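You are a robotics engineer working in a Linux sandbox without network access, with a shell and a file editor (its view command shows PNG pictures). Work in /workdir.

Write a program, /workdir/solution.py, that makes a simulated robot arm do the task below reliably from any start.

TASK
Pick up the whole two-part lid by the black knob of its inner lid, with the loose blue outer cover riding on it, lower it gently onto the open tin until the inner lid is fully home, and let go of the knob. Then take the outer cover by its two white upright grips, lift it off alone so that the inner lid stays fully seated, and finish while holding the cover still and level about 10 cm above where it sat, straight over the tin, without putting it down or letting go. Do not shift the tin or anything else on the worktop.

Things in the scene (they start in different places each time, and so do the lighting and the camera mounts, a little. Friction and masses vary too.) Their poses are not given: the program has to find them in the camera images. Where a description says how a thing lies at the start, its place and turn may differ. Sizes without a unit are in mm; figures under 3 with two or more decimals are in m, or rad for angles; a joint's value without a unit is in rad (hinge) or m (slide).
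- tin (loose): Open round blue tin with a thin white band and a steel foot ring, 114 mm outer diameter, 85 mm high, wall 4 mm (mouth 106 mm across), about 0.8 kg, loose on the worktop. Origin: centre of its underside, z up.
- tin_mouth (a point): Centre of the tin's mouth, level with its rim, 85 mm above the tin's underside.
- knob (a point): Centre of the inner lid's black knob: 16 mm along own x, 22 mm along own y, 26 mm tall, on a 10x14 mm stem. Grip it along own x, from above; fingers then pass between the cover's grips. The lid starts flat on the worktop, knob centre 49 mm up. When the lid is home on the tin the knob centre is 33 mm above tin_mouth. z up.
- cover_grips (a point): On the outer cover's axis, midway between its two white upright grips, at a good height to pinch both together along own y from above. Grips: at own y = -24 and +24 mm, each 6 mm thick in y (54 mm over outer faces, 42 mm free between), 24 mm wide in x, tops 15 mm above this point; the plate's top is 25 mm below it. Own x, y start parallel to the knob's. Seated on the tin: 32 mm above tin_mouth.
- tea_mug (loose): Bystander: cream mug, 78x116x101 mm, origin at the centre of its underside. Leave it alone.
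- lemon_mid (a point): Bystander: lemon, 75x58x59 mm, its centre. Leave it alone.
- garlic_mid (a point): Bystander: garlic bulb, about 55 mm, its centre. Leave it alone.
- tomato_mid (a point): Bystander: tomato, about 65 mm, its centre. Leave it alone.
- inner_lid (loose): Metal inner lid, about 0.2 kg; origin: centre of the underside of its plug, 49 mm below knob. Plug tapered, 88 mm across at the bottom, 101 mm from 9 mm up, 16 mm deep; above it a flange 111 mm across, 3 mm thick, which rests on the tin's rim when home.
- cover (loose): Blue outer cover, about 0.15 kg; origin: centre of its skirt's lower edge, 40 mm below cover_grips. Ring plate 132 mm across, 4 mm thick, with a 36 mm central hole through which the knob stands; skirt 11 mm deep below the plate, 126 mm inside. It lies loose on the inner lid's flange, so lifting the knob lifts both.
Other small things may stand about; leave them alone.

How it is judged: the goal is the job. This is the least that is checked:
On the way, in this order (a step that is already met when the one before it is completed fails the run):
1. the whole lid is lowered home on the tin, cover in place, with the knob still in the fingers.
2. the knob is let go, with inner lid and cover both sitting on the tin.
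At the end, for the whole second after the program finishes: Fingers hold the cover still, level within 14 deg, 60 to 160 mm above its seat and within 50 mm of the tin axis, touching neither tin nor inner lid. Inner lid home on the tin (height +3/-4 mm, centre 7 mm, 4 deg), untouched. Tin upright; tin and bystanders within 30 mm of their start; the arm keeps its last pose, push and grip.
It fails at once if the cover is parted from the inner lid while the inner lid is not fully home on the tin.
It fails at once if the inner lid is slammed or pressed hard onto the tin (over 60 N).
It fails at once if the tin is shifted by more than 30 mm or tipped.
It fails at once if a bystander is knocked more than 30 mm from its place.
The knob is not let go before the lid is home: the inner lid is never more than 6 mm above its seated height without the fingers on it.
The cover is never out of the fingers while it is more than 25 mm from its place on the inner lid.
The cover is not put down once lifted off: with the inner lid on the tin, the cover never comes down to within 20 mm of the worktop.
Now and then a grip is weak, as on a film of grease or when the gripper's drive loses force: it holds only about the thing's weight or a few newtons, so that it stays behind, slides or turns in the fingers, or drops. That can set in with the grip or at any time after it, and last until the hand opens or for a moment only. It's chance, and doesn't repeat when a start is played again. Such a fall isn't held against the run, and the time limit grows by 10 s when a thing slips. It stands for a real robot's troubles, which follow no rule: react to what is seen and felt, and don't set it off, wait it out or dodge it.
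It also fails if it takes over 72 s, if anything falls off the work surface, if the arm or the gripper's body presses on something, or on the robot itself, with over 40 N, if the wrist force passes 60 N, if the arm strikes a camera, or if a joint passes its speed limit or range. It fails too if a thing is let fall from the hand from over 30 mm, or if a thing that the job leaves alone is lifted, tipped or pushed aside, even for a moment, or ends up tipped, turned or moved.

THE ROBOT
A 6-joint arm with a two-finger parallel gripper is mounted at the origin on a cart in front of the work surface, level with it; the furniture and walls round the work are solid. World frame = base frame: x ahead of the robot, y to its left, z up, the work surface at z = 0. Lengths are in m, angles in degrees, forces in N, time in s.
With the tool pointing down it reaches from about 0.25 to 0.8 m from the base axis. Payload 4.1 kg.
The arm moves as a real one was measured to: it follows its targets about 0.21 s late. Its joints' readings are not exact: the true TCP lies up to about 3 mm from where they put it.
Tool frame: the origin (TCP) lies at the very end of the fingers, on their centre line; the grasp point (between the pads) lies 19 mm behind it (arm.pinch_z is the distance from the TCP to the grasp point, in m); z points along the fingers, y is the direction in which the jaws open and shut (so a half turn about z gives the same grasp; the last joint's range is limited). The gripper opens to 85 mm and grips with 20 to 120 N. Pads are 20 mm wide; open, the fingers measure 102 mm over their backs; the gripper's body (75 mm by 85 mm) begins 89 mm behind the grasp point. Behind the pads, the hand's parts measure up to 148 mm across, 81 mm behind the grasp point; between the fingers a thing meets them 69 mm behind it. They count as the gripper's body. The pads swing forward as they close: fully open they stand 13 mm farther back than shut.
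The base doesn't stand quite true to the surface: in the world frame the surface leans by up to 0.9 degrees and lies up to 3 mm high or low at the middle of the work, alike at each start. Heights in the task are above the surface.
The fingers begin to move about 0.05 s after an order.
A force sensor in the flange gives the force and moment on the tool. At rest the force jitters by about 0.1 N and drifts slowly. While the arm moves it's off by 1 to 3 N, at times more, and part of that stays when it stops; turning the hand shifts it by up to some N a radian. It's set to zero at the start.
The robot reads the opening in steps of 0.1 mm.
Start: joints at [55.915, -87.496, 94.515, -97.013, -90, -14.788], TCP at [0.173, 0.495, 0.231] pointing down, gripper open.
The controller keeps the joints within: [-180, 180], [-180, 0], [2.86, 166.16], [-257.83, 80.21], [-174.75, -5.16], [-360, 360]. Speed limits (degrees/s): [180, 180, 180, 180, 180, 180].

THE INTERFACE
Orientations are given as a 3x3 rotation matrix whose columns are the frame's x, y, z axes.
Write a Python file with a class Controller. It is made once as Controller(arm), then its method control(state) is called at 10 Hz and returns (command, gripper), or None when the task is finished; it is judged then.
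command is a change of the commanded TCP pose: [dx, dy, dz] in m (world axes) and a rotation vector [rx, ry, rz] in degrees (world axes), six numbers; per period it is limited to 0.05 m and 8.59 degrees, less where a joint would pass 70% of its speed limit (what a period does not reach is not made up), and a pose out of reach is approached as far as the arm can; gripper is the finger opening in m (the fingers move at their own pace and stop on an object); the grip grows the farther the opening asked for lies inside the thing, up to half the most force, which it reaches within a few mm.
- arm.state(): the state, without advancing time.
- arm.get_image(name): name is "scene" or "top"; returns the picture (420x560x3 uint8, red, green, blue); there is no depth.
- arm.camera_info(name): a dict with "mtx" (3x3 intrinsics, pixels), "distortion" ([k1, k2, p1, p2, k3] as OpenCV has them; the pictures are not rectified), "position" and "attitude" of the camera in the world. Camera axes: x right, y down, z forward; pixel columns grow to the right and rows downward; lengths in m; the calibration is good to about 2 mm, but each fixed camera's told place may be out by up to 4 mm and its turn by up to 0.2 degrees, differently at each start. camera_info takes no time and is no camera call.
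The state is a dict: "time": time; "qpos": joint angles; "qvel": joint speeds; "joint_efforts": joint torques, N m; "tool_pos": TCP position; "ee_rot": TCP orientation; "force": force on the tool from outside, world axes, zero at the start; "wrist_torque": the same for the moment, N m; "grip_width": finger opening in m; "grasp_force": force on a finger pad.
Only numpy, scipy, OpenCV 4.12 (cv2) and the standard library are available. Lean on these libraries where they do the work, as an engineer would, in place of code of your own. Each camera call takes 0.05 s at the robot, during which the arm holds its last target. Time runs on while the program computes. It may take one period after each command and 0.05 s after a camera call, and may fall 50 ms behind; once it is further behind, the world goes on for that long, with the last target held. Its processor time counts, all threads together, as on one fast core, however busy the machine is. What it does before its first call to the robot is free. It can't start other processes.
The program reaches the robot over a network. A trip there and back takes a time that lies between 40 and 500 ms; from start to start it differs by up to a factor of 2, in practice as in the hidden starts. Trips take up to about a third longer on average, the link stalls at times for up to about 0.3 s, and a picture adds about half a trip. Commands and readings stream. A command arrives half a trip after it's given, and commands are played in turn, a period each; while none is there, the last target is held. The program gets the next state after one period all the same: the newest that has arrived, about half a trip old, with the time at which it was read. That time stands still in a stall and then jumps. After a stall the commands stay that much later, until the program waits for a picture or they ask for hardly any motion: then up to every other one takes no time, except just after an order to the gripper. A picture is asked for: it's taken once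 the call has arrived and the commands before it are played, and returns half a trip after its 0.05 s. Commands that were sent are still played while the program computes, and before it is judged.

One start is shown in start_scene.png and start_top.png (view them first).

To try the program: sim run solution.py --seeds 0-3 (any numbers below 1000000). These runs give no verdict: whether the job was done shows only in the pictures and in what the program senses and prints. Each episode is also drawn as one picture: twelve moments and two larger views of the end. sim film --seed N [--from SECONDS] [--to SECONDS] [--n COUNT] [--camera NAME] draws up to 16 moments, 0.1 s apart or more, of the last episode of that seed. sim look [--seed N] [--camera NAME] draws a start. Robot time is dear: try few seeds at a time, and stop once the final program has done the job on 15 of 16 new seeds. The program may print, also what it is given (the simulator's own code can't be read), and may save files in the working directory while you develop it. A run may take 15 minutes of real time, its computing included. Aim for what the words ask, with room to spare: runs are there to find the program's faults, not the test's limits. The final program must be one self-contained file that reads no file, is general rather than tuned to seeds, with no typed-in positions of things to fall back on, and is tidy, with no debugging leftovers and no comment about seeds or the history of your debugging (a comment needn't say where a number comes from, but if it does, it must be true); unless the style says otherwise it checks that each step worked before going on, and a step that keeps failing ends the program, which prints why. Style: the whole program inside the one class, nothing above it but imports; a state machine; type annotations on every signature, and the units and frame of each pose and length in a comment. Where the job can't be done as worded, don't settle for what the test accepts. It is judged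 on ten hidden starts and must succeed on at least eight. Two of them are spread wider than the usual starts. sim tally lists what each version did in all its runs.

View /workdir/start_scene.png

View /workdir/start_top.png

```bash
cd /workdir; ls -la; sim --help; sim run --help; sim look --help; sim film --help; nproc; python -V
```

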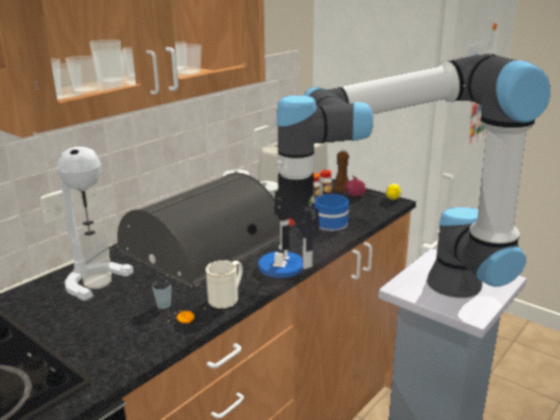

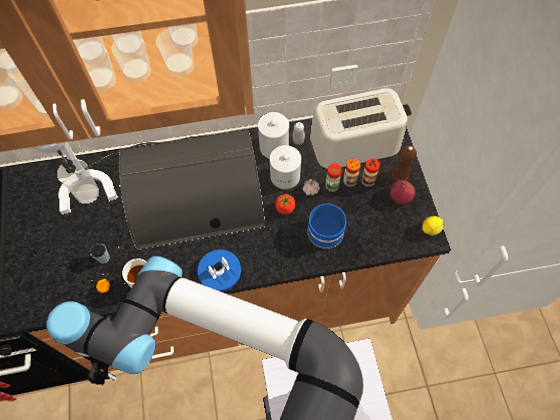

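```text
total 704
drwxr-xr-x  3 agent agent   4096 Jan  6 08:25 .
drwxr-xr-x 23 root  root    4096 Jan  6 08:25 ..
drwxr-xr-x  2 agent agent   4096 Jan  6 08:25 pics
-rw-r--r--  1 agent agent 350958 Jan  1  1970 start_scene.png
-rw-r--r--  1 agent agent 355263 Jan  1  1970 start_top.png
usage: sim [-h] {run,look,film,tally} ...

positional arguments:
  {run,look,film,tally}

options:
  -h, --help            show this help message and exit
usage: sim run [-h] [--seeds SEEDS] [--film] program

positional arguments:
  program

options:
  -h, --help     show this help message and exit
  --seeds SEEDS
  --film
usage: sim look [-h] [--seed SEED] [--camera CAMERA]

options:
  -h, --help       show this help message and exit
  --seed SEED
  --camera CAMERA
usage: sim film [-h] [--seed SEED] [--from START] [--to STOP] [--n N]
                [--camera CAMERA]

options:
  -h, --help       show this help message and exit
  --seed SEED
  --from START
  --to STOP
  --n N
  --camera CAMERA
4
Python 3.13.15
```

```bash
cd /workdir; for s in 0 1 2 3 4 5; do sim look --seed $s --camera top; sim look --seed $s --camera scene; done; ls pics; sim tally; python -c "import matplotlib, PIL"; pip list 2>/dev/null
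```

```text
picture: /workdir/pics/look_1.png
picture: /workdir/pics/look_2.png
picture: /workdir/pics/look_3.png
picture: /workdir/pics/look_4.png
picture: /workdir/pics/look_5.png
picture: /workdir/pics/look_6.png
picture: /workdir/pics/look_7.png
picture: /workdir/pics/look_8.png
picture: /workdir/pics/look_9.png
picture: /workdir/pics/look_10.png
picture: /workdir/pics/look_11.png
picture: /workdir/pics/look_12.png
look_1.png
look_10.png
look_11.png
look_12.png
look_2.png
look_3.png
look_4.png
look_5.png
look_6.png
look_7.png
look_8.png
look_9.png
no runs yet
Traceback (most recent call last):
  File "<string>", line 1, in <module>
    import matplotlib, PIL
ModuleNotFoundError: No module named 'matplotlib'
```

```bash
cd /workdir; python -c "
import cv2,numpy as np
ims=[cv2.imread(f'pics/look_{i}.png') for i in range(1,13)]
print(ims[0].shape)
cv2.imwrite('a.png',np.vstack([np.hstack(ims[0:6:2]),np.hstack(ims[6::2])]))
cv2.imwrite('b.png',np.vstack([np.hstack(ims[1:6:2]),np.hstack(ims[7::2])]))
t=cv2.imread('start_top.png');s=cv2.imread('start_scene.png')
cv2.imwrite('c.png',np.vstack([cv2.resize(t[190:300,180:360],None,fx=7,fy=7,interpolation=cv2.INTER_CUBIC),cv2.resize(s[180:290,200:380],None,fx=7,fy=7,interpolation=cv2.INTER_CUBIC)]))
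"
```

View /workdir/a.png

View /workdir/b.png

View /workdir/c.png

```text
(420, 560, 3)
```

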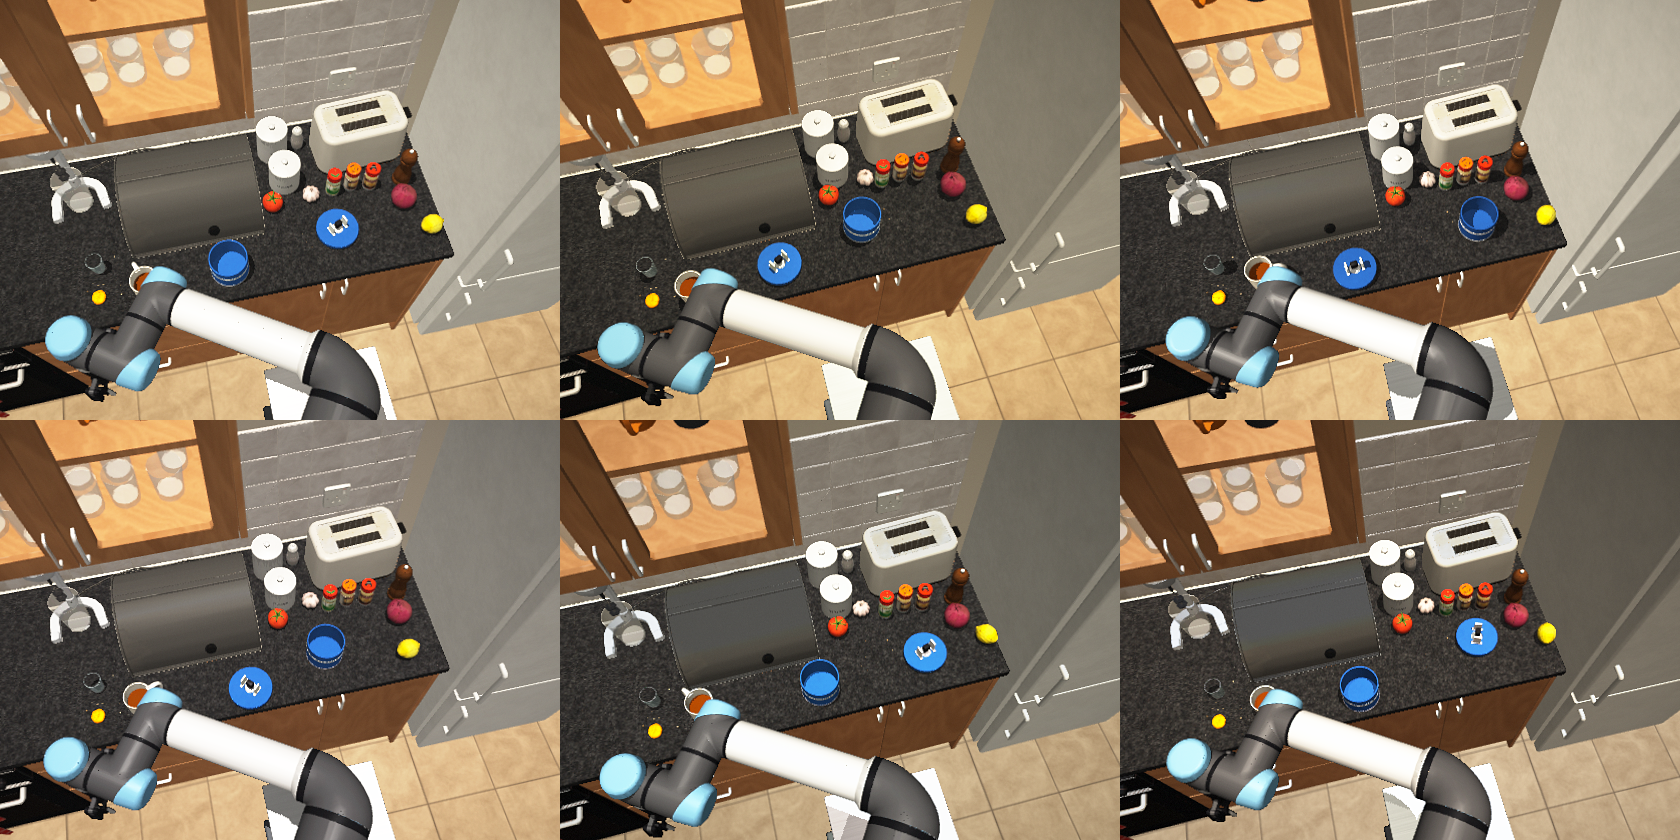

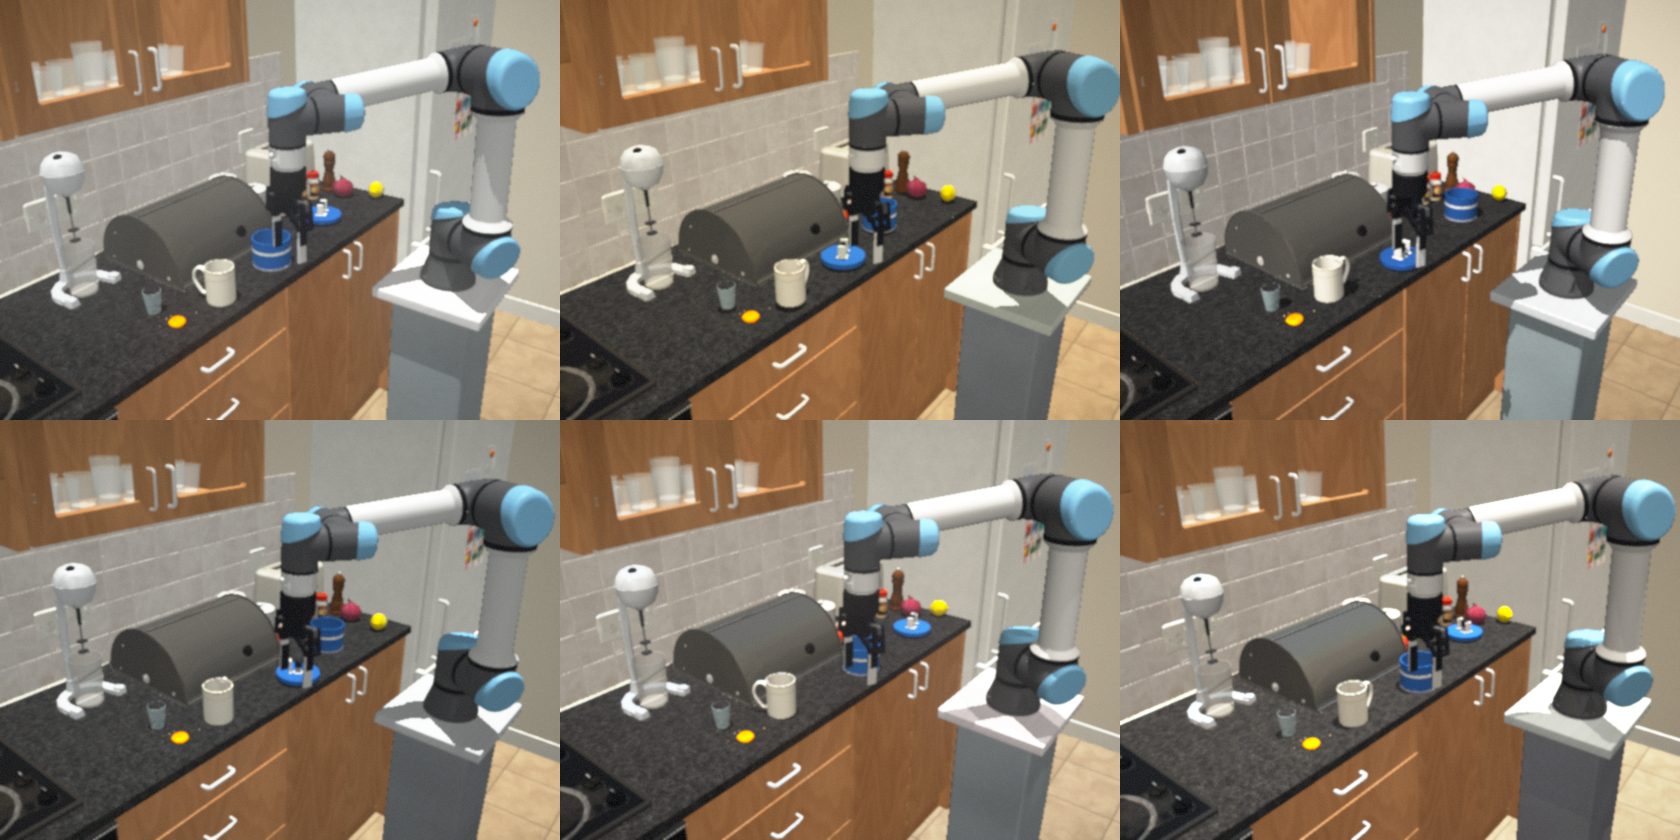

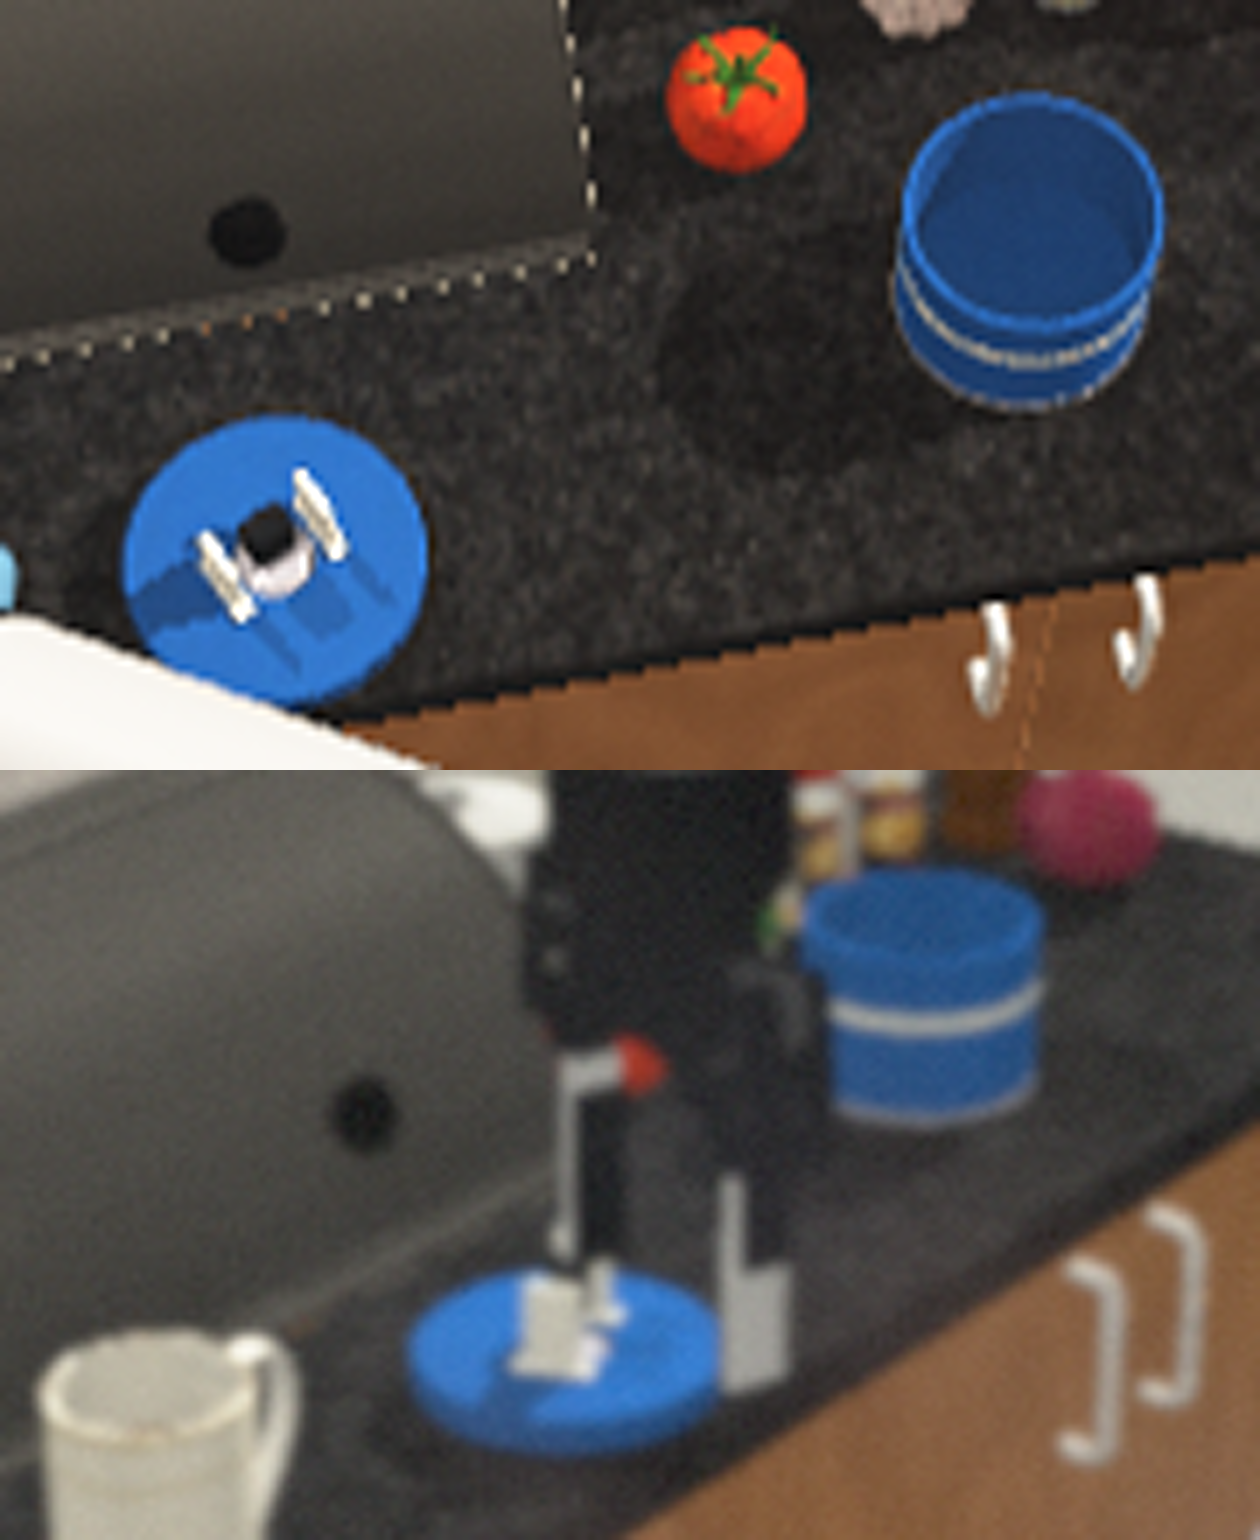

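```bash
cd /workdir; mkdir -p data; cat > probe.py <<'E'
import numpy as np, pickle, os
np.set_printoptions(precision=4,suppress=True,linewidth=200)
class Controller:
    def __init__(s,arm):
        s.arm=arm; s.g=s.run(); s.n=len(os.listdir('/workdir/data')); s.rec=[]
    def snap(s):
        a=s.arm
        s.rec.append({c:(a.get_image(c),a.camera_info(c)) for c in('top','scene')}|{'st':a.state()})
        pickle.dump(s.rec,open(f'/workdir/data/p{s.n}.pkl','wb'))
    def run(s):
        print(s.arm.pinch_z,[x for x in dir(s.arm) if x[0]!='_'])
        for c in('top','scene'): print(s.arm.camera_info(c))
        print(s.st)
        s.snap()
        for i in range(25):
            print(round(s.st['time'],2),s.st['tool_pos'],s.st['force'],s.st['grip_width'])
            yield (np.array([-0.01,0,0.008,0,0,0])*(i<10),0.05)
        s.snap()
        print(s.arm.state()['time'])
    def control(s,st):
        s.st=st
        return next(s.g,None)
E
sim run probe.py --seeds 0-1; ls data
```

```text
seed 0: ran (4.34 s)
  peaks (forces smoothed over 0.04 s; joint_speed as a share of its limit): {'wrist_N': 0.84, 'joint_speed': 0.07}
  printed:
    0.0188 ['IKError', 'camera_info', 'get_image', 'pinch_z', 'state']
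    {'mtx': array([[542.8114,   0.    , 279.5316],
           [  0.    , 542.8114, 215.9585],
           [  0.    ,   0.    ,   1.    ]]), 'distortion': array([0.0663, 0.    , 0.    , 0.    , 0.    ]), 'position': array([-0.1356,  0.1868,  1.546 ]), 'attitude': array([[-0.2138, -0.8763,  0.4317],
           [-0.9769,  0.189 , -0.1002],
           [ 0.0062, -0.4431, -0.8965]])}
    {'mtx': array([[572.8708,   0.    , 291.0484],
           [  0.    , 572.8708, 210.2499],
           [  0.    ,   0.    ,   1.    ]]), 'distortion': array([-0.0291,  0.    ,  0.    ,  0.    ,  0.    ]), 'position': array([-0.4936,  1.3629,  0.8139]), 'attitude': array([[-0.8026, -0.2268,  0.5517],
           [-0.5964,  0.3261, -0.7335],
           [-0.0135, -0.9177, -0.397 ]])}
    {'time': 0.0, 'qpos': array([ 55.915 , -87.4962,  94.5153, -97.0132, -90.0002, -14.7885]), 'qvel': array([ 0.0094, -0.0187, -0.0818, -0.0164, -0.0645, -0.0201]), 'joint_efforts': array([ -0.3826, -24.6387, -22.9801,  -2.5362,  -0.0177,   0.0046]), 'tool_pos': array([0.1735, 0.4955, 0.2312]), 'ee_rot': array([[ 0.3305,  0.9438, -0.0001],
           [ 0.9438, -0.3305, -0.0001],
           [-0.0001, -0.    , -1.    ]]), 'force': array([0., 0., 0.]), 'wrist_torque': array([-0.    , -0.0005,  0.0003]), 'grasp_force': 0.0, 'grip_width': 0.08536}
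    0.0 [0.1735 0.4955 0.2312] [0. 0. 0.] 0.08536
    0.33 [0.1735 0.4955 0.2312] [-0.0572  0.2122 -0.2209] 0.08536
    0.44 [0.1718 0.4954 0.2323] [ 0.4925 -0.2865 -0.567 ] 0.07326
    0.54 [0.1661 0.4955 0.2369] [-0.1199  0.0524 -1.9326] 0.058300000000000005
    0.64 [0.1579 0.4956 0.2436] [0.0676 1.1523 0.0605] 0.050050000000000004
    0.74 [0.1486 0.4957 0.2511] [-1.0968 -0.1357 -0.859 ] 0.050050000000000004
    0.84 [0.1389 0.4957 0.2589] [ 0.014  -0.4889 -0.2391] 0.050050000000000004
    0.94 [0.129  0.4957 0.2668] [-0.3307 -1.1966 -1.0447] 0.050050000000000004
    1.04 [0.1191 0.4958 0.2747] [0.2027 0.7836 0.3225] 0.050050000000000004
    1.14 [0.1091 0.4958 0.2827] [ 0.385   0.7802 -0.5393] 0.050050000000000004
    1.24 [0.0991 0.4958 0.2907] [-0.6141  0.7049 -0.5737] 0.050050000000000004
    1.34 [0.0891 0.4958 0.2987] [-0.338   0.4209 -1.5851] 0.050050000000000004
    1.44 [0.0807 0.4958 0.3055] [-0.3168 -0.4515 -0.0968] 0.050050000000000004
    1.54 [0.0764 0.4957 0.3089] [-0.4079  0.441  -0.1902] 0.050050000000000004
    1.64 [0.0746 0.4956 0.3103] [0.6088 0.0911 0.1877] 0.050050000000000004
    1.74 [0.0739 0.4955 0.3108] [ 0.332   0.5302 -0.4169] 0.050050000000000004
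    1.84 [0.0737 0.4955 0.311 ] [ 0.3154  0.4236 -0.7303] 0.050050000000000004
    1.94 [0.0736 0.4955 0.3111] [ 0.7041  0.5517 -0.9506] 0.050050000000000004
    2.04 [0.0735 0.4955 0.3111] [ 0.4935  0.4008 -0.9279] 0.050050000000000004
    2.14 [0.0735 0.4955 0.3111] [ 0.7716  0.667  -0.7887] 0.050050000000000004
    2.24 [0.0735 0.4955 0.3112] [ 0.4179  0.4991 -0.7844] 0.050050000000000004
    2.34 [0.0735 0.4955 0.3112] [ 0.676   0.6181 -0.9326] 0.050050000000000004
    2.44 [0.0735 0.4955 0.3112] [ 0.4219  0.6391 -0.9684] 0.050050000000000004
    2.54 [0.0735 0.4955 0.3112] [ 0.4126  0.4914 -1.1063] 0.050050000000000004
    2.64 [0.0735 0.4955 0.3112] [ 0.4924  0.7162 -1.2187] 0.050050000000000004
    3.0167
seed 1: ran (4.25 s)
  peaks (forces smoothed over 0.04 s; joint_speed as a share of its limit): {'wrist_N': 0.85, 'joint_speed': 0.07}
  printed:
    0.0188 ['IKError', 'camera_info', 'get_image', 'pinch_z', 'state']
    {'mtx': array([[542.8114,   0.    , 279.5316],
           [  0.    , 542.8114, 215.9585],
           [  0.    ,   0.    ,   1.    ]]), 'distortion': array([0.0663, 0.    , 0.    , 0.    , 0.    ]), 'position': array([-0.1334,  0.1754,  1.5431]), 'attitude': array([[-0.2588, -0.8724,  0.4146],
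           [-0.9659,  0.2366, -0.105 ],
           [-0.0065, -0.4276, -0.9039]])}
    {'mtx': array([[572.8708,   0.    , 291.0484],
           [  0.    , 572.8708, 210.2499],
           [  0.    ,   0.    ,   1.    ]]), 'distortion': array([-0.0291,  0.    ,  0.    ,  0.    ,  0.    ]), 'position': array([-0.4782,  1.3807,  0.8182]), 'attitude': array([[-0.786 , -0.2514,  0.5648],
           [-0.6182,  0.31  , -0.7223],
           [ 0.0065, -0.9169, -0.3991]])}
    {'time': 0.0, 'qpos': array([ 55.915 , -87.4962,  94.5153, -97.0132, -90.0002, -14.7878]), 'qvel': array([-0.0353,  0.0129, -0.0723,  0.0078,  0.06  ,  0.0364]), 'joint_efforts': array([ -0.3801, -24.6538, -22.9744,  -2.5345,  -0.005 ,   0.0107]), 'tool_pos': array([0.1735, 0.4955, 0.2312]), 'ee_rot': array([[ 0.3305,  0.9438, -0.0001],
           [ 0.9438, -0.3305, -0.0001],
           [-0.0001, -0.    , -1.    ]]), 'force': array([0., 0., 0.]), 'wrist_torque': array([0.0061, 0.0041, 0.0023]), 'grasp_force': 0.0, 'grip_width': 0.08536}
    0.0 [0.1735 0.4955 0.2312] [0. 0. 0.] 0.08536
    0.31 [0.1734 0.4955 0.2312] [ 0.3112  0.3702 -0.15  ] 0.08481
    0.41 [0.1711 0.4954 0.2329] [ 0.6475  0.3416 -0.1766] 0.07073
    0.51 [0.1649 0.4955 0.2379] [0.4812 1.2196 0.5755] 0.05577
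    0.61 [0.1564 0.4956 0.2448] [ 0.8896  0.8283 -1.0245] 0.050050000000000004
    0.71 [0.147  0.4957 0.2523] [ 0.1269  0.1941 -1.928 ] 0.050050000000000004
    0.8 [0.1381 0.4957 0.2595] [ 0.135  -0.2047 -0.1754] 0.050050000000000004
    0.91 [0.1274 0.4957 0.2681] [ 0.4143  1.5159 -0.8072] 0.050050000000000004
    1.01 [0.1174 0.4958 0.2761] [-0.2954 -0.4632  0.3759] 0.050050000000000004
    1.11 [0.1074 0.4958 0.2841] [-0.3196  0.6901 -0.8671] 0.050050000000000004
    1.21 [0.0974 0.4958 0.2921] [ 0.6137  0.527  -1.0963] 0.050050000000000004
    1.31 [0.0874 0.4958 0.3   ] [-0.2785  1.0292  1.5279] 0.050050000000000004
    1.41 [0.0797 0.4958 0.3063] [0.4725 0.2412 0.1874] 0.050050000000000004
    1.47 [0.0772 0.4957 0.3083] [ 0.3073  0.82   -0.5259] 0.050050000000000004
    1.61 [0.0745 0.4956 0.3104] [ 0.3665  0.8655 -0.6469] 0.050050000000000004
    1.71 [0.0739 0.4955 0.3109] [ 0.5971  0.2674 -0.4304] 0.050050000000000004
    1.81 [0.0736 0.4955 0.3111] [ 0.4532  0.5831 -0.1899] 0.050050000000000004
    1.91 [0.0735 0.4955 0.3111] [ 0.6487  0.2561 -0.0371] 0.050050000000000004
    2.0 [0.0735 0.4955 0.3111] [ 0.4962  0.1766 -0.144 ] 0.050050000000000004
    2.11 [0.0735 0.4955 0.3112] [ 0.3614  0.6377 -0.3984] 0.050050000000000004
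    2.21 [0.0735 0.4955 0.3112] [ 0.525   0.1786 -0.1644] 0.050050000000000004
    2.31 [0.0735 0.4955 0.3112] [ 0.504   0.4459 -0.0834] 0.050050000000000004
    2.41 [0.0735 0.4955 0.3112] [ 0.428   0.2188 -0.2009] 0.050050000000000004
    2.51 [0.0735 0.4955 0.3112] [ 0.2667  0.4836 -0.2492] 0.050050000000000004
    2.61 [0.0735 0.4955 0.3112] [ 0.3706  0.571  -0.2514] 0.050050000000000004
    2.9333
seed 0 drawn, picture: /workdir/pics/film_2_0.png
seed 1 drawn, picture: /workdir/pics/film_2_1.png
2 run
p0.pkl
```

```bash
cd /workdir; ls -la data; python -c "
import pickle,cv2,numpy as np
r=pickle.load(open('data/p0.pkl','rb'))
cv2.imwrite('a.png',np.vstack([np.hstack([x[c][0][...,::-1] for c in('top','scene')]) for x in r]))
print(r[0]['top'][1])
"
```

View /workdir/a.png

```text
total 2768
drwxr-xr-x 2 agent agent    4096 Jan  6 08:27 .
drwxr-xr-x 4 agent agent    4096 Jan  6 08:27 ..
-rw-r--r-- 1 agent agent 2825389 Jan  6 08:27 p0.pkl
{'mtx': array([[542.81141181,   0.        , 279.53162399],
       [  0.        , 542.81141181, 215.95854052],
       [  0.        ,   0.        ,   1.        ]]), 'distortion': array([0.0663404, 0.       , 0.       , 0.       , 0.       ]), 'position': array([-0.13557491,  0.18679854,  1.54600278]), 'attitude': array([[-0.21381237, -0.87632871,  0.4316622 ],
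       [-0.97685511,  0.18900021, -0.1001649 ],
       [ 0.00619313, -0.44308792, -0.89645677]])}
```

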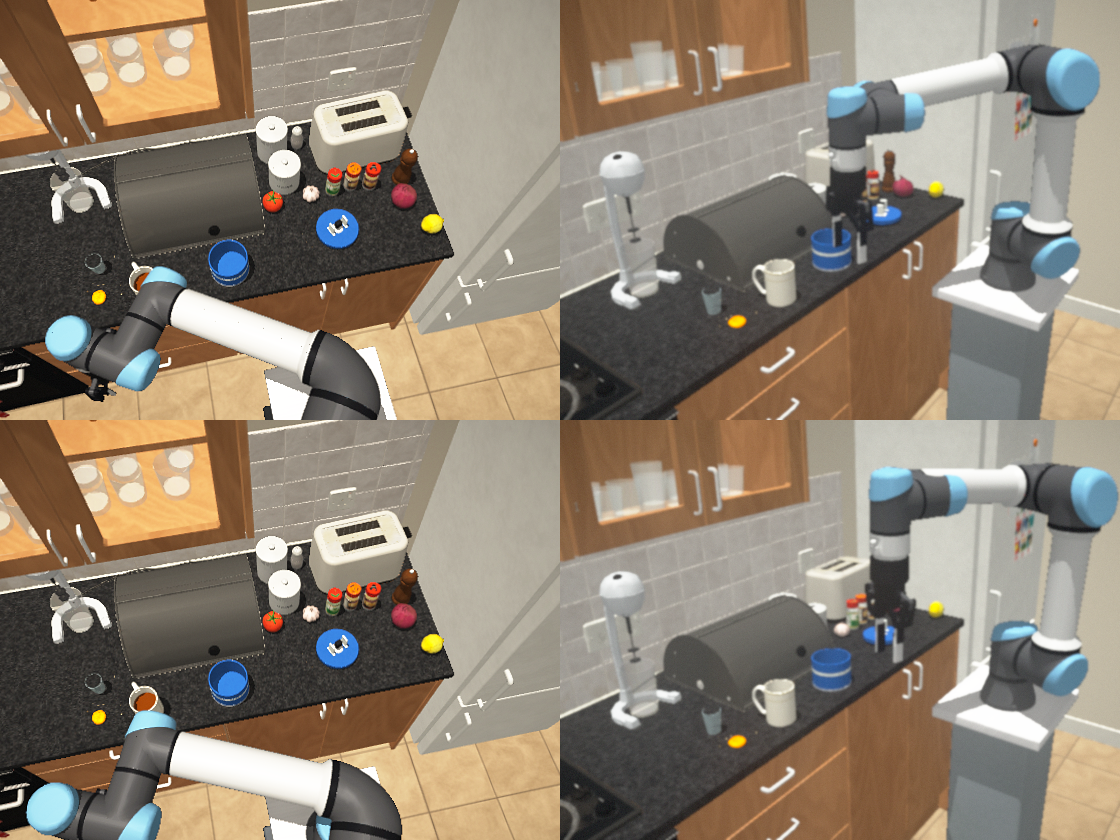

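```bash
cd /workdir; cat > vis.py <<'E'
import numpy as np, cv2
from scipy import ndimage, optimize
from scipy.spatial.transform import Rotation as Rot
def project(cam,P):
    R=cam['attitude']
    q=(np.asarray(P,float).reshape(-1,3)-cam['position'])@R
    return cv2.projectPoints(q,np.zeros(3),np.zeros(3),cam['mtx'],cam['distortion'])[0][:,0]
def onplane(cam,px,z):
    n=cv2.undistortPoints(np.asarray(px,float).reshape(-1,1,2),cam['mtx'],cam['distortion'])[:,0]
    d=np.c_[n,np.ones(len(n))]@cam['attitude'].T
    return cam['position']+d*((z-cam['position'][2])/d[:,2])[:,None]
def ring(r,z,n=72):
    a=np.arange(n)*2*np.pi/n
    return np.c_[r*np.cos(a),r*np.sin(a),np.full(n,z)]
def blobs(img,cam):
    h=cv2.cvtColor(img,cv2.COLOR_RGB2HSV)
    m=cv2.inRange(h,(100,140,50),(120,255,255))
    m=cv2.morphologyEx(m,cv2.MORPH_CLOSE,np.ones((5,5),np.uint8))
    out=[]
    for c in cv2.findContours(m,cv2.RETR_EXTERNAL,cv2.CHAIN_APPROX_NONE)[0]:
        if cv2.contourArea(c)>300:
            M=cv2.moments(c); out.append((np.array([M['m10'],M['m01']])/M['m00'],M['m00']))
    return out
def edges(img,cam,P,reach):
    uv=project(cam,P)
    i=cv2.convexHull(uv.astype(np.float32),returnPoints=False)[:,0]; i=np.r_[i,i[0]]
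    s=np.r_[0,np.cumsum(np.linalg.norm(np.diff(uv[i],axis=0),axis=1))]
    t=np.linspace(0,s[-1],120,endpoint=False)
    Q=np.column_stack([np.interp(t,s,P[i,k]) for k in range(3)])
    p=project(cam,Q); d=np.roll(p,-1,0)-np.roll(p,1,0); n=np.c_[d[:,1],-d[:,0]]/np.linalg.norm(d,axis=1)[:,None]
    n*=np.sign(np.sum(n*(p-p.mean(0))))
    blue=np.maximum(img[...,2].astype(float)-img[...,0],0)
    o=np.arange(-reach-2,reach+2.01,0.25)
    S=p[:,None]+o[None,:,None]*n[:,None]
    pr=ndimage.map_coordinates(blue,[S[...,1],S[...,0]],order=1)
    g=-ndimage.gaussian_filter1d(pr,2.5,axis=1,order=1)*4
    k=8+np.argmax(g[:,8:-8],1); r=np.arange(len(p))
    a,b,c=g[r,k-1],g[r,k],g[r,k+1]
    off=o[k]+0.25*np.clip(0.5*(a-c)/np.minimum(a-2*b+c,-1e-6),-1,1)
    ok=(pr[r,k-8]>45)&(pr[r,k+8]<0.35*pr[r,k-8])&(b>=a)&(b>=c)
    return Q[ok],(p+off[:,None]*n)[ok],n[ok]
def fit(img,cam,model,c0,reaches=(6,3,2),grow=True):
    c=np.array(c0,float)
    for reach in reaches:
        Q,e,n=edges(img,cam,model+c,reach)
        if len(Q)<10: return c,0,0,0,e
        f=lambda x:np.sum((e-project(cam,Q+[x[0]*1e-3,x[1]*1e-3,0]))*n,1)-x[2]*grow
        r=optimize.least_squares(f,np.zeros(3),loss='cauchy',f_scale=0.4)
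        c[:2]+=r.x[:2]*1e-3
    return c,r.x[2],np.sum(abs(r.fun)<0.6)/120,np.median(abs(r.fun)),e
COVER=np.r_[ring(.066,.008),ring(.066,.023)]
TIN=np.r_[ring(.057,.005),ring(.057,.085)]
if __name__=='__main__':
    import pickle
    np.set_printoptions(precision=4,suppress=True)
    r=pickle.load(open('data/p0.pkl','rb'))
    for x in r:
        img,cam=x['top']
        for px,a in blobs(img,cam):
            for nm,M,z in(('lid',COVER,.016),('tin',TIN,.045)):
                c=onplane(cam,px,z)[0]*[1,1,0]
                o=fit(img,cam,M,c); print(px,a,nm,o[:4])
                print('     scene',fit(*x['scene'],M,o[0])[:4])
E
python vis.py
```

```text
[228.4231 261.5977] 1403.5 lid (array([0.4969, 0.1995, 0.    ]), np.float64(-2.0331396680888076), np.float64(0.15), np.float64(0.07830708341427339))
     scene (array([0.4518, 0.2003, 0.    ]), np.float64(-1.6246953131498805), np.float64(0.39166666666666666), np.float64(0.20476271769629872))
[228.4231 261.5977] 1403.5 tin (array([0.4703, 0.1987, 0.    ]), np.float64(0.026961982611080723), np.float64(0.875), np.float64(0.09695584355280633))
     scene (array([0.4582, 0.1987, 0.    ]), np.float64(-0.09044253368951956), np.float64(0.7916666666666666), np.float64(0.1349315421866947))
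[336.9486 228.4356] 1312.0 lid (array([ 0.5241, -0.1498,  0.    ]), np.float64(-0.44287043622274014), np.float64(0.9666666666666667), np.float64(0.180439511573204))
     scene (array([ 0.5076, -0.1423,  0.    ]), np.float64(-0.008881706233691918), np.float64(0.5333333333333333), np.float64(0.16494043081198623))
[336.9486 228.4356] 1312.0 tin (array([ 0.4954, -0.1354,  0.    ]), np.float64(1.8725108245848425), np.float64(0.5083333333333333), np.float64(0.12293714508375397))
     scene (array([ 0.4801, -0.1285,  0.    ]), 0, 0, 0)
[228.4095 261.5917] 1402.5 lid (array([0.4963, 0.1994, 0.    ]), np.float64(-2.0109237196406937), np.float64(0.15), np.float64(0.09389592744188424))
     scene (array([0.4545, 0.2017, 0.    ]), np.float64(-1.4341320678380907), np.float64(0.11666666666666667), np.float64(0.1192031564690692))
[228.4095 261.5917] 1402.5 tin (array([0.4703, 0.1987, 0.    ]), np.float64(0.025174336505365366), np.float64(0.8833333333333333), np.float64(0.10272387467307552))
     scene (array([0.4581, 0.1988, 0.    ]), np.float64(-0.07402964890315178), np.float64(0.85), np.float64(0.17143780700155248))
[336.9425 228.4494] 1313.0 lid (array([ 0.524 , -0.1498,  0.    ]), np.float64(-0.4325272619636261), np.float64(0.9583333333333334), np.float64(0.1709566554304065))
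     scene (array([ 0.5065, -0.1424,  0.    ]), np.float64(-0.028603586083224525), np.float64(0.4666666666666667), np.float64(0.13537907613488193))
[336.9425 228.4494] 1313.0 tin (array([ 0.4976, -0.1366,  0.    ]), np.float64(1.1675259460228393), np.float64(0.35), np.float64(0.30168255286810863))
     scene (array([ 0.5146, -0.1494,  0.    ]), np.float64(1.6328299504929418), np.float64(0.2), np.float64(0.17742559833522686))
```

```bash
cd /workdir; cat >> vis.py <<'E'
def box(hx,hy,z0,z1,y=0):
    return np.array([[a*hx,y+b*hy,z] for a in(-1,1) for b in(-1,1) for z in(z0,z1)])
def handles(img,cam,c):
    o=np.round(project(cam,c+[0,0,.04])[0]).astype(int)-18
    patch=img[o[1]:o[1]+36,o[0]:o[0]+36].astype(float)
    def draw(parts):
        lay=np.zeros((144,144,4),np.uint8)
        for P,k in parts:
            uv=(project(cam,P)-o+0.5)*4-0.5
            cv2.fillConvexPoly(lay,cv2.convexHull(np.round(uv*16).astype(np.int32)),tuple(255*(i==k) for i in range(4)),cv2.LINE_8,4)
        return cv2.GaussianBlur(cv2.resize(lay,(36,36),interpolation=cv2.INTER_AREA)/255.,(0,0),.5)
    m=draw([(ring(.055,.023)+c,0)])[...,0]>.99
    def cost(x,show=False):
        R=Rot.from_euler('z',x[0],degrees=True)
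        solids=[(R.apply(box(.0117,.0027,.023,.063,y))+c,2) for y in(-.024,.024)]+[(R.apply(box(.0077,.0107,.036,.062))+c+[x[1]*1e-3,x[2]*1e-3,0],3)]
        solids.sort(key=lambda s:-np.linalg.norm(s[0].mean(0)-cam['position']))
        L=draw([(ring(.066,.023,24)+c,0),(ring(.018,.023,24)+c,1)]+solids)
        A=L[m]; col=np.linalg.lstsq(A,patch[m],rcond=None)[0]
        if show: return np.hstack([patch,L@col]),col
        return np.mean((A@col-patch[m])**2)
    y=min(range(0,180,10),key=lambda a:cost([a,0,0]))
    r=optimize.minimize(cost,[y,0,0],method='Nelder-Mead',options=dict(initial_simplex=np.array([y,0,0])+np.r_[np.zeros((1,3)),np.diag([5,2,2])],xatol=.2,fatol=1))
    return r.x,r.fun,r.nfev,cost(r.x,True)
if __name__=='__main__':
    import time
    img,cam=r[1]['top']; t=time.time(); o=handles(img,cam,np.array([.524,-.1498,0])); print(o[:3],o[3][1],time.time()-t)
    cv2.imwrite('a.png',cv2.resize(o[3][0][...,::-1].clip(0,255).astype(np.uint8),None,fx=12,fy=12,interpolation=0))
E
python vis.py | tail -5
```

View /workdir/a.png

```text
     scene (array([ 0.5146, -0.1494,  0.    ]), np.float64(1.6328299504929418), np.float64(0.2), np.float64(0.17742559833522686))
(array([23.1507, -3.3665,  1.0698]), np.float64(925.7007819095061), 49) [[ 62.6755 135.8823 227.2739]
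 [260.0483 249.7161 236.6043]
 [221.4428 217.2689 202.7924]
 [ 46.4928  45.1514  46.9003]] 0.04545736312866211
```

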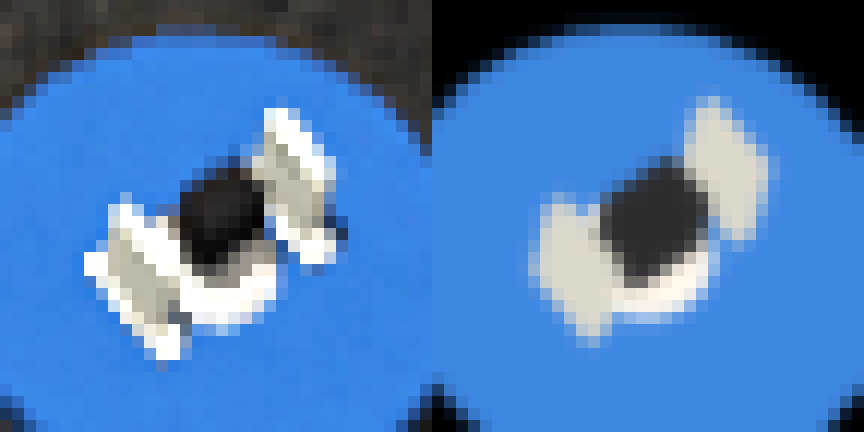

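```bash
cd /workdir; python -c "
from vis import *
import pickle
np.set_printoptions(linewidth=200)
r=pickle.load(open('data/p0.pkl','rb'))
img,cam=r[1]['top']
print(img[204:214,338].T);print(img[241:252,336].T);print(img[228,312:321].T);print(img[228,353:362].T)
print(img[236:246,229].T);print(img[276:288,229].T)
def show(img,cam,M,c):
    o=fit(img,cam,M,c); u=np.round(project(cam,o[0]+[0,0,.03])[0]).astype(int)-30
    im=cv2.resize(img[u[1]:u[1]+60,u[0]:u[0]+60,::-1],None,fx=10,fy=10,interpolation=0)
    for p in project(cam,M+o[0]): cv2.circle(im,tuple(((p-u+.5)*10).astype(int)),1,(0,255,0),-1)
    for p in o[4]: cv2.circle(im,tuple(((p-u+.5)*10).astype(int)),2,(0,0,255),-1)
    return im
cv2.imwrite('a.png',np.vstack([np.hstack([show(*r[1][k],COVER,[.524,-.15,0]),show(*r[1][k],TIN,[.47,.2,0])]) for k in('top','scene')]))
"
```

View /workdir/a.png

```text
[[ 53  66  60  59  57  56  58  58  58  58]
 [ 50  63  56  53  61 112 138 135 134 134]
 [ 51  59  52  47  69 195 235 230 229 228]]
[[ 58  61  59  59  59  53  38  26  45  62  57]
 [136 137 136 136 134 124  88  49  46  58  56]
 [229 230 230 229 229 216 158  83  51  54  52]]
[[ 58  47  43  44  44  56  59  59  57]
 [ 55  43  35  40 108 134 135 133 132]
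 [ 50  43  35  36 194 232 228 227 227]]
[[ 54  57  55  55  55  41  48  45  47]
 [130 132 132 132 134  87  50  40  42]
 [224 225 224 228 234 157  58  38  43]]
[[ 78  78  88  83  45  33  27  27  27  26]
 [ 75  73  79 111 103  72  57  56  55  57]
 [ 66  65  66 156 179 132 103 101 103 105]]
[[ 40  23  17 166 187  39  23  26  23 118 141  39]
 [ 86  55  51 166 188  69  55  57  57 123 138  37]
 [158 102 102 161 174 108 103 103 106 137 131  35]]
```

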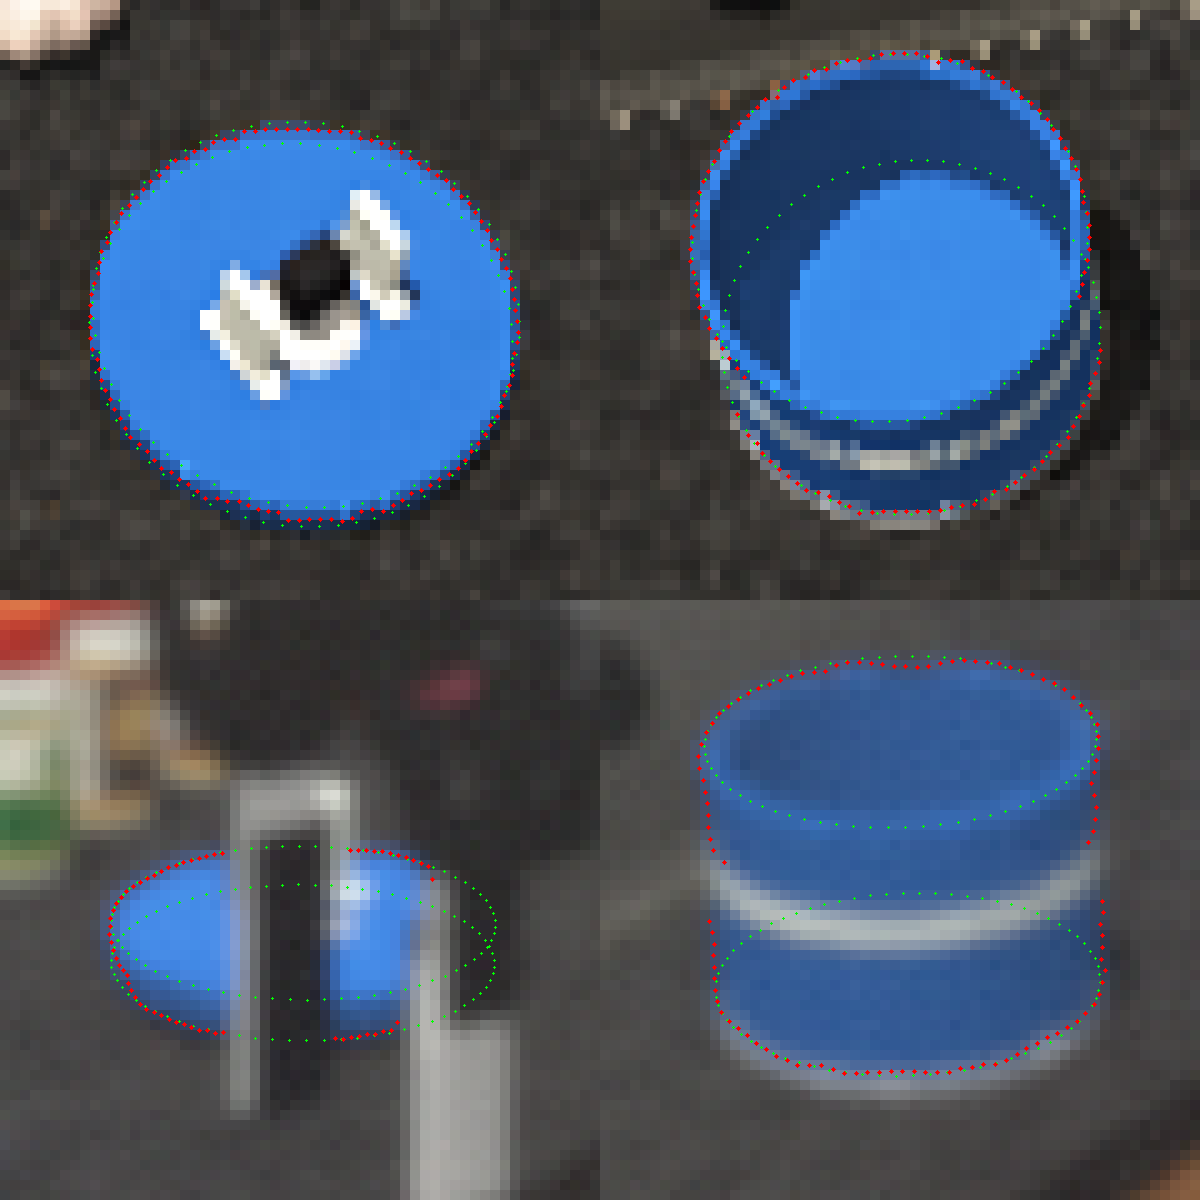

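```bash
cd /workdir; python - <<'E'
s=open('vis.py').read()
a=s.index("    blue=np.maximum(img[...,2]"); b=s.index("def fit(")
s=s[:a]+'''    wall=np.clip(np.sum(p*n,1)-(n@uv[len(uv)//2:].T).max(1),0,9)
    blue=np.maximum(img[...,2].astype(float)-img[...,0],0)
    o=np.arange(-reach-3.5,reach+2.51,0.25)
    S=p[:,None]+o[None,:,None]*n[:,None]
    pr=ndimage.map_coordinates(blue,[S[...,1],S[...,0]],order=1)
    W=np.lib.stride_tricks.sliding_window_view(pr,25,axis=1)
    u=np.arange(-3.5,2.51,.25); sg=0.6 if cam['position'][2]>1.2 else 1.1
    sh=np.linspace(.3,1.1,9)[None,:,None]
    T=sh*special.ndtr(-u/sg)+(1-sh)*special.ndtr(-(u+wall[:,None,None])/sg)
    T/=np.linalg.norm(T,axis=2,keepdims=True)
    g=(W@T.transpose(0,2,1)).max(2)/(np.linalg.norm(W,axis=2)+1e-6)
    k=1+np.argmax(g[:,1:-1],1); r=np.arange(len(p))
    a,b,c=g[r,k-1],g[r,k],g[r,k+1]
    off=-reach+0.25*(k+np.clip(0.5*(a-c)/np.minimum(a-2*b+c,-1e-9),-1,1))
    ok=(W[r,k,:8].mean(1)>35)&(b>0.97)&(b>=a)&(b>=c)
    return Q[ok],(p+off[:,None]*n)[ok],n[ok]
'''+s[b:]
s=s.replace("import ndimage,","import special, ndimage,")
open('vis.py','w').write(s)
E
python vis.py
```

```text
[228.4231 261.5977] 1403.5 lid (array([0.4836, 0.1996, 0.    ]), np.float64(1.4555537172941238), np.float64(0.26666666666666666), np.float64(0.22775147875671942))
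     scene (array([0.4581, 0.2034, 0.    ]), np.float64(-1.3343618268770954), np.float64(0.38333333333333336), np.float64(0.15706317267838776))
[228.4231 261.5977] 1403.5 tin (array([0.4705, 0.1986, 0.    ]), np.float64(0.20060998377287592), np.float64(0.4), np.float64(0.15137060910493746))
     scene (array([0.458 , 0.1988, 0.    ]), np.float64(-0.01607373424610029), np.float64(0.7666666666666667), np.float64(0.16554010086731902))
[336.9486 228.4356] 1312.0 lid (array([ 0.5228, -0.1495,  0.    ]), np.float64(-0.20529088137259255), np.float64(1.0), np.float64(0.11559832478473225))
     scene (array([ 0.5083, -0.1426,  0.    ]), np.float64(0.02411333783986536), np.float64(0.6), np.float64(0.1399473458899561))
[336.9486 228.4356] 1312.0 tin (array([ 0.4971, -0.1364,  0.    ]), np.float64(1.3607869738884426), np.float64(0.39166666666666666), np.float64(0.1764678892196404))
     scene (array([ 0.4822, -0.1311,  0.    ]), 0, 0, 0)
[228.4095 261.5917] 1402.5 lid (array([0.4837, 0.1996, 0.    ]), np.float64(1.457499553797876), np.float64(0.26666666666666666), np.float64(0.20831318561860646))
     scene (array([0.449 , 0.2056, 0.    ]), 0, 0, 0)
[228.4095 261.5917] 1402.5 tin (array([0.4705, 0.1986, 0.    ]), np.float64(0.19829477081306363), np.float64(0.4083333333333333), np.float64(0.145044521039213))
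     scene (array([0.4579, 0.199 , 0.    ]), np.float64(-0.02398091056076291), np.float64(0.8416666666666667), np.float64(0.17451670848550124))
[336.9425 228.4494] 1313.0 lid (array([ 0.5228, -0.1495,  0.    ]), np.float64(-0.2042833873511082), np.float64(1.0), np.float64(0.11647166457771312))
     scene (array([ 0.5069, -0.1429,  0.    ]), np.float64(-0.06790181376454149), np.float64(0.525), np.float64(0.1369993496646473))
[336.9425 228.4494] 1313.0 tin (array([ 0.4969, -0.1363,  0.    ]), np.float64(1.4390474624245766), np.float64(0.4), np.float64(0.14987565260945757))
     scene (array([ 0.5136, -0.1471,  0.    ]), np.float64(1.0434170413839319), np.float64(0.19166666666666668), np.float64(0.16267306733022646))
(array([23.1507, -3.3665,  1.0698]), np.float64(925.7007819095061), 49) [[ 62.6755 135.8823 227.2739]
 [260.0483 249.7161 236.6043]
 [221.4428 217.2689 202.7924]
 [ 46.4928  45.1514  46.9003]] 0.03727865219116211
```

```bash
cd /workdir; sed -i 's/b>0.97/b>0.93/' vis.py; python - <<'E'
v=open('vis.py').read()
a=v.index("if __name__"); b=v.index("def box"); c=v.rindex("if __name__")
open('vislib.py','w').write(v[:a]+v[b:c])
E
cat > p2.txt <<'E'
import pickle, os, time
np.set_printoptions(precision=4,suppress=True,linewidth=200)
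class Controller:
    def __init__(s,arm):
        s.arm=arm; s.g=s.run(); s.rec=[]; s.log=[]
        st=arm.state(); s.p=st['tool_pos'].copy(); s.yaw=np.degrees(np.arctan2(st['ee_rot'][1,0],st['ee_rot'][0,0])); s.w=.085
        s.n=int(abs(arm.camera_info('top')['position'][0])*1e6)
    def snap(s,tag):
        a=s.arm
        s.rec.append({c:(a.get_image(c),a.camera_info(c)) for c in('top','scene')}|{'st':a.state(),'tag':tag,'p':s.p.copy(),'yaw':s.yaw})
        return s.rec[-1]
    def step(s,p,yaw):
        d=np.r_[p-s.p,0,0,yaw-s.yaw]; s.p=np.array(p); s.yaw=yaw
        return d,s.w
    def wait(s,n):
        for i in range(n): yield s.step(s.p,s.yaw)
    def go(s,p,yaw=None,v=.3,settle=True):
        yaw=s.yaw if yaw is None else yaw; p=np.array(p,float); p0=s.p.copy(); y0=s.yaw
        n=int(max(np.linalg.norm(p-p0)/v*15,abs(yaw-y0)/5,4))+1
        for i in range(1,n+1):
            t=i/n; t=t*t*(3-2*t); yield s.step(p0+(p-p0)*t,y0+(yaw-y0)*t)
        for i in range(25*settle):
            if np.linalg.norm(s.st['tool_pos']-p)<4e-4 and abs(s.st['qvel']).max()<.6 and i>3: break
            yield s.step(p,yaw)
    def run(s):
        yield from s.go([-0.04,0.5,0.3])
        r=s.snap('look'); img,cam=r['top']; best={}
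        for px,a in blobs(img,cam):
            for nm,M,z in(('lid',COVER,.016),('tin',TIN,.045)):
                o=fit(img,cam,M,onplane(cam,px,z)[0]*[1,1,0])
                if o[2]>best.get(nm,(0,0,0))[2]: best[nm]=o
        lid,tin=best['lid'][0],best['tin'][0]
        ls=fit(*r['scene'],COVER,lid); ts=fit(*r['scene'],TIN,tin)
        h=handles(img,cam,lid)
        print('lid',best['lid'][:4],ls[:4],h[0]); print('tin',best['tin'][:4],ts[:4])
        u=r['scene'][1]['attitude'][:,0]*[1,1,0]
        d=u*(u@(ls[0]-lid))*.5; lid=lid+d; tin=tin+d
        yaw=h[0][0]+90; yaw-=180*round((yaw-0)/180)
        s.w=.05
        yield from s.go([lid[0],lid[1],.2],yaw,settle=False)
        yield from s.go([lid[0],lid[1],.08]); s.snap('above')
        yield from s.go([lid[0],lid[1],.034],v=.08); s.snap('around')
        for i in range(10):
            s.w-=.004; yield from s.wait(1)
        s.w=0; yield from s.wait(8); s.snap('closed'); print(s.st['grip_width'],s.st['grasp_force'],s.st['force'])
        yield from s.go(s.p+[0,0,.02],v=.05); yield from s.wait(3); s.snap('h0'); print(s.st['force'],s.st['wrist_torque'])
        sg=-1 if yaw>0 else 1
        yield from s.go(s.p,yaw+90*sg); s.snap('h90'); print(s.st['force'],s.st['wrist_torque'])
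        yield from s.go(s.p,yaw+180*sg); s.snap('h180'); print(s.st['force'],s.st['wrist_torque'])
        yield from s.go([lid[0],lid[1],.034+.11],yaw); s.snap('up')
        yield from s.go([tin[0],tin[1],.034+.11]); s.snap('over')
        yield from s.go([tin[0],tin[1],.034+.095]); yield from s.wait(4)
        f0=s.st['force']; m0=s.st['wrist_torque']
        for i in range(100):
            yield s.step(s.p-[0,0,.0004],s.yaw)
            if s.st['force'][2]-f0[2]>8: break
        yield from s.wait(10); print(s.p,s.st['tool_pos'],s.st['force']-f0,s.st['wrist_torque']-m0); s.snap('seat')
        s.w=.05; yield from s.wait(8)
        yield from s.go(s.p+[0,0,.1],v=.1,settle=False)
        yield from s.go([-0.04,0.5,0.3]); s.snap('after')
        pickle.dump((s.rec,s.log),open(f'/workdir/data/q{s.n}.pkl','wb')); print(s.n)
    def control(s,st):
        s.st=st; s.log.append((st,s.p.copy(),s.yaw,s.w))
        return next(s.g,None)
E
cat vislib.py p2.txt > probe.py; sim run probe.py --seeds 0-1; ls data
```

```text
seed 0: ran (50.32 s, 0.23 s of it while the program computed)
  peaks (forces smoothed over 0.04 s; joint_speed as a share of its limit): {'wrist_N': 17.99, 'joint_speed': 0.4}
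  printed:
    lid (array([ 0.5228, -0.1495,  0.    ]), np.float64(-0.20323723632760174), np.float64(1.0), np.float64(0.11614759694188564)) (array([ 0.5072, -0.1427,  0.    ]), np.float64(-0.09568332674080031), np.float64(0.9), np.float64(0.1316081221954401)) [21.8432 -1.6144  0.3262]
    tin (array([0.4705, 0.1989, 0.    ]), np.float64(0.27005414150848983), np.float64(0.8416666666666667), np.float64(0.12464591893957844)) (array([0.4579, 0.1989, 0.    ]), np.float64(-0.0229276795040868), np.float64(0.8416666666666667), np.float64(0.1554602186108276))
    0.01298 61.420820988714695 [  1.7496 -13.5709   6.063 ]
    [  2.6564 -15.0708  -4.1111] [-0.5298 -0.074  -0.1436]
    [ 5.3156 -3.3129 -3.8909] [-0.128  -0.1853 -0.0517]
    [-5.9629 -0.549  -4.3708] [-0.0298  0.1954  0.0025]
    [0.4671 0.1964 0.1026] [0.4677 0.1965 0.1037] [-4.0122 -0.0626 21.3566] [-0.1995  1.4588  0.0037]
    135574
seed 1: ran (52.02 s, 0.17 s of it while the program computed)
  peaks (forces smoothed over 0.04 s; joint_speed as a share of its limit): {'wrist_N': 23.2, 'joint_speed': 0.4}
  printed:
    lid (array([0.4637, 0.2123, 0.    ]), np.float64(-0.24001855096215247), np.float64(0.9583333333333334), np.float64(0.1089435873019956)) (array([0.4657, 0.2119, 0.    ]), np.float64(-0.11135163860124084), np.float64(0.8916666666666667), np.float64(0.1506050341932133)) [34.1413  0.026  -0.8891]
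    tin (array([ 0.5279, -0.0602,  0.    ]), np.float64(0.1866831608243738), np.float64(0.7166666666666667), np.float64(0.14488411881161772)) (array([ 0.5274, -0.057 ,  0.    ]), np.float64(-0.5560882845558606), np.float64(0.8083333333333333), np.float64(0.15231986430696487))
    0.01298 60.81649860376842 [-9.5807  4.4095  6.829 ]
    [-8.1584  4.4219 -4.3502] [ 0.0497  0.0634 -0.1107]
    [-3.5248 -1.0175 -3.8689] [-0.0244  0.0494 -0.0074]
    [ 2.0494  3.9886 -3.9041] [-0.0073 -0.015  -0.0526]
    [ 0.5284 -0.0598  0.101 ] [ 0.529  -0.0601  0.1025] [-6.1498  2.8297 26.0204] [ 0.3151  2.0172 -0.0274]
    133363
seed 0 drawn, picture: /workdir/pics/film_4_0.png
seed 1 drawn, picture: /workdir/pics/film_4_1.png
2 run
p0.pkl
q133363.pkl
q135574.pkl
```

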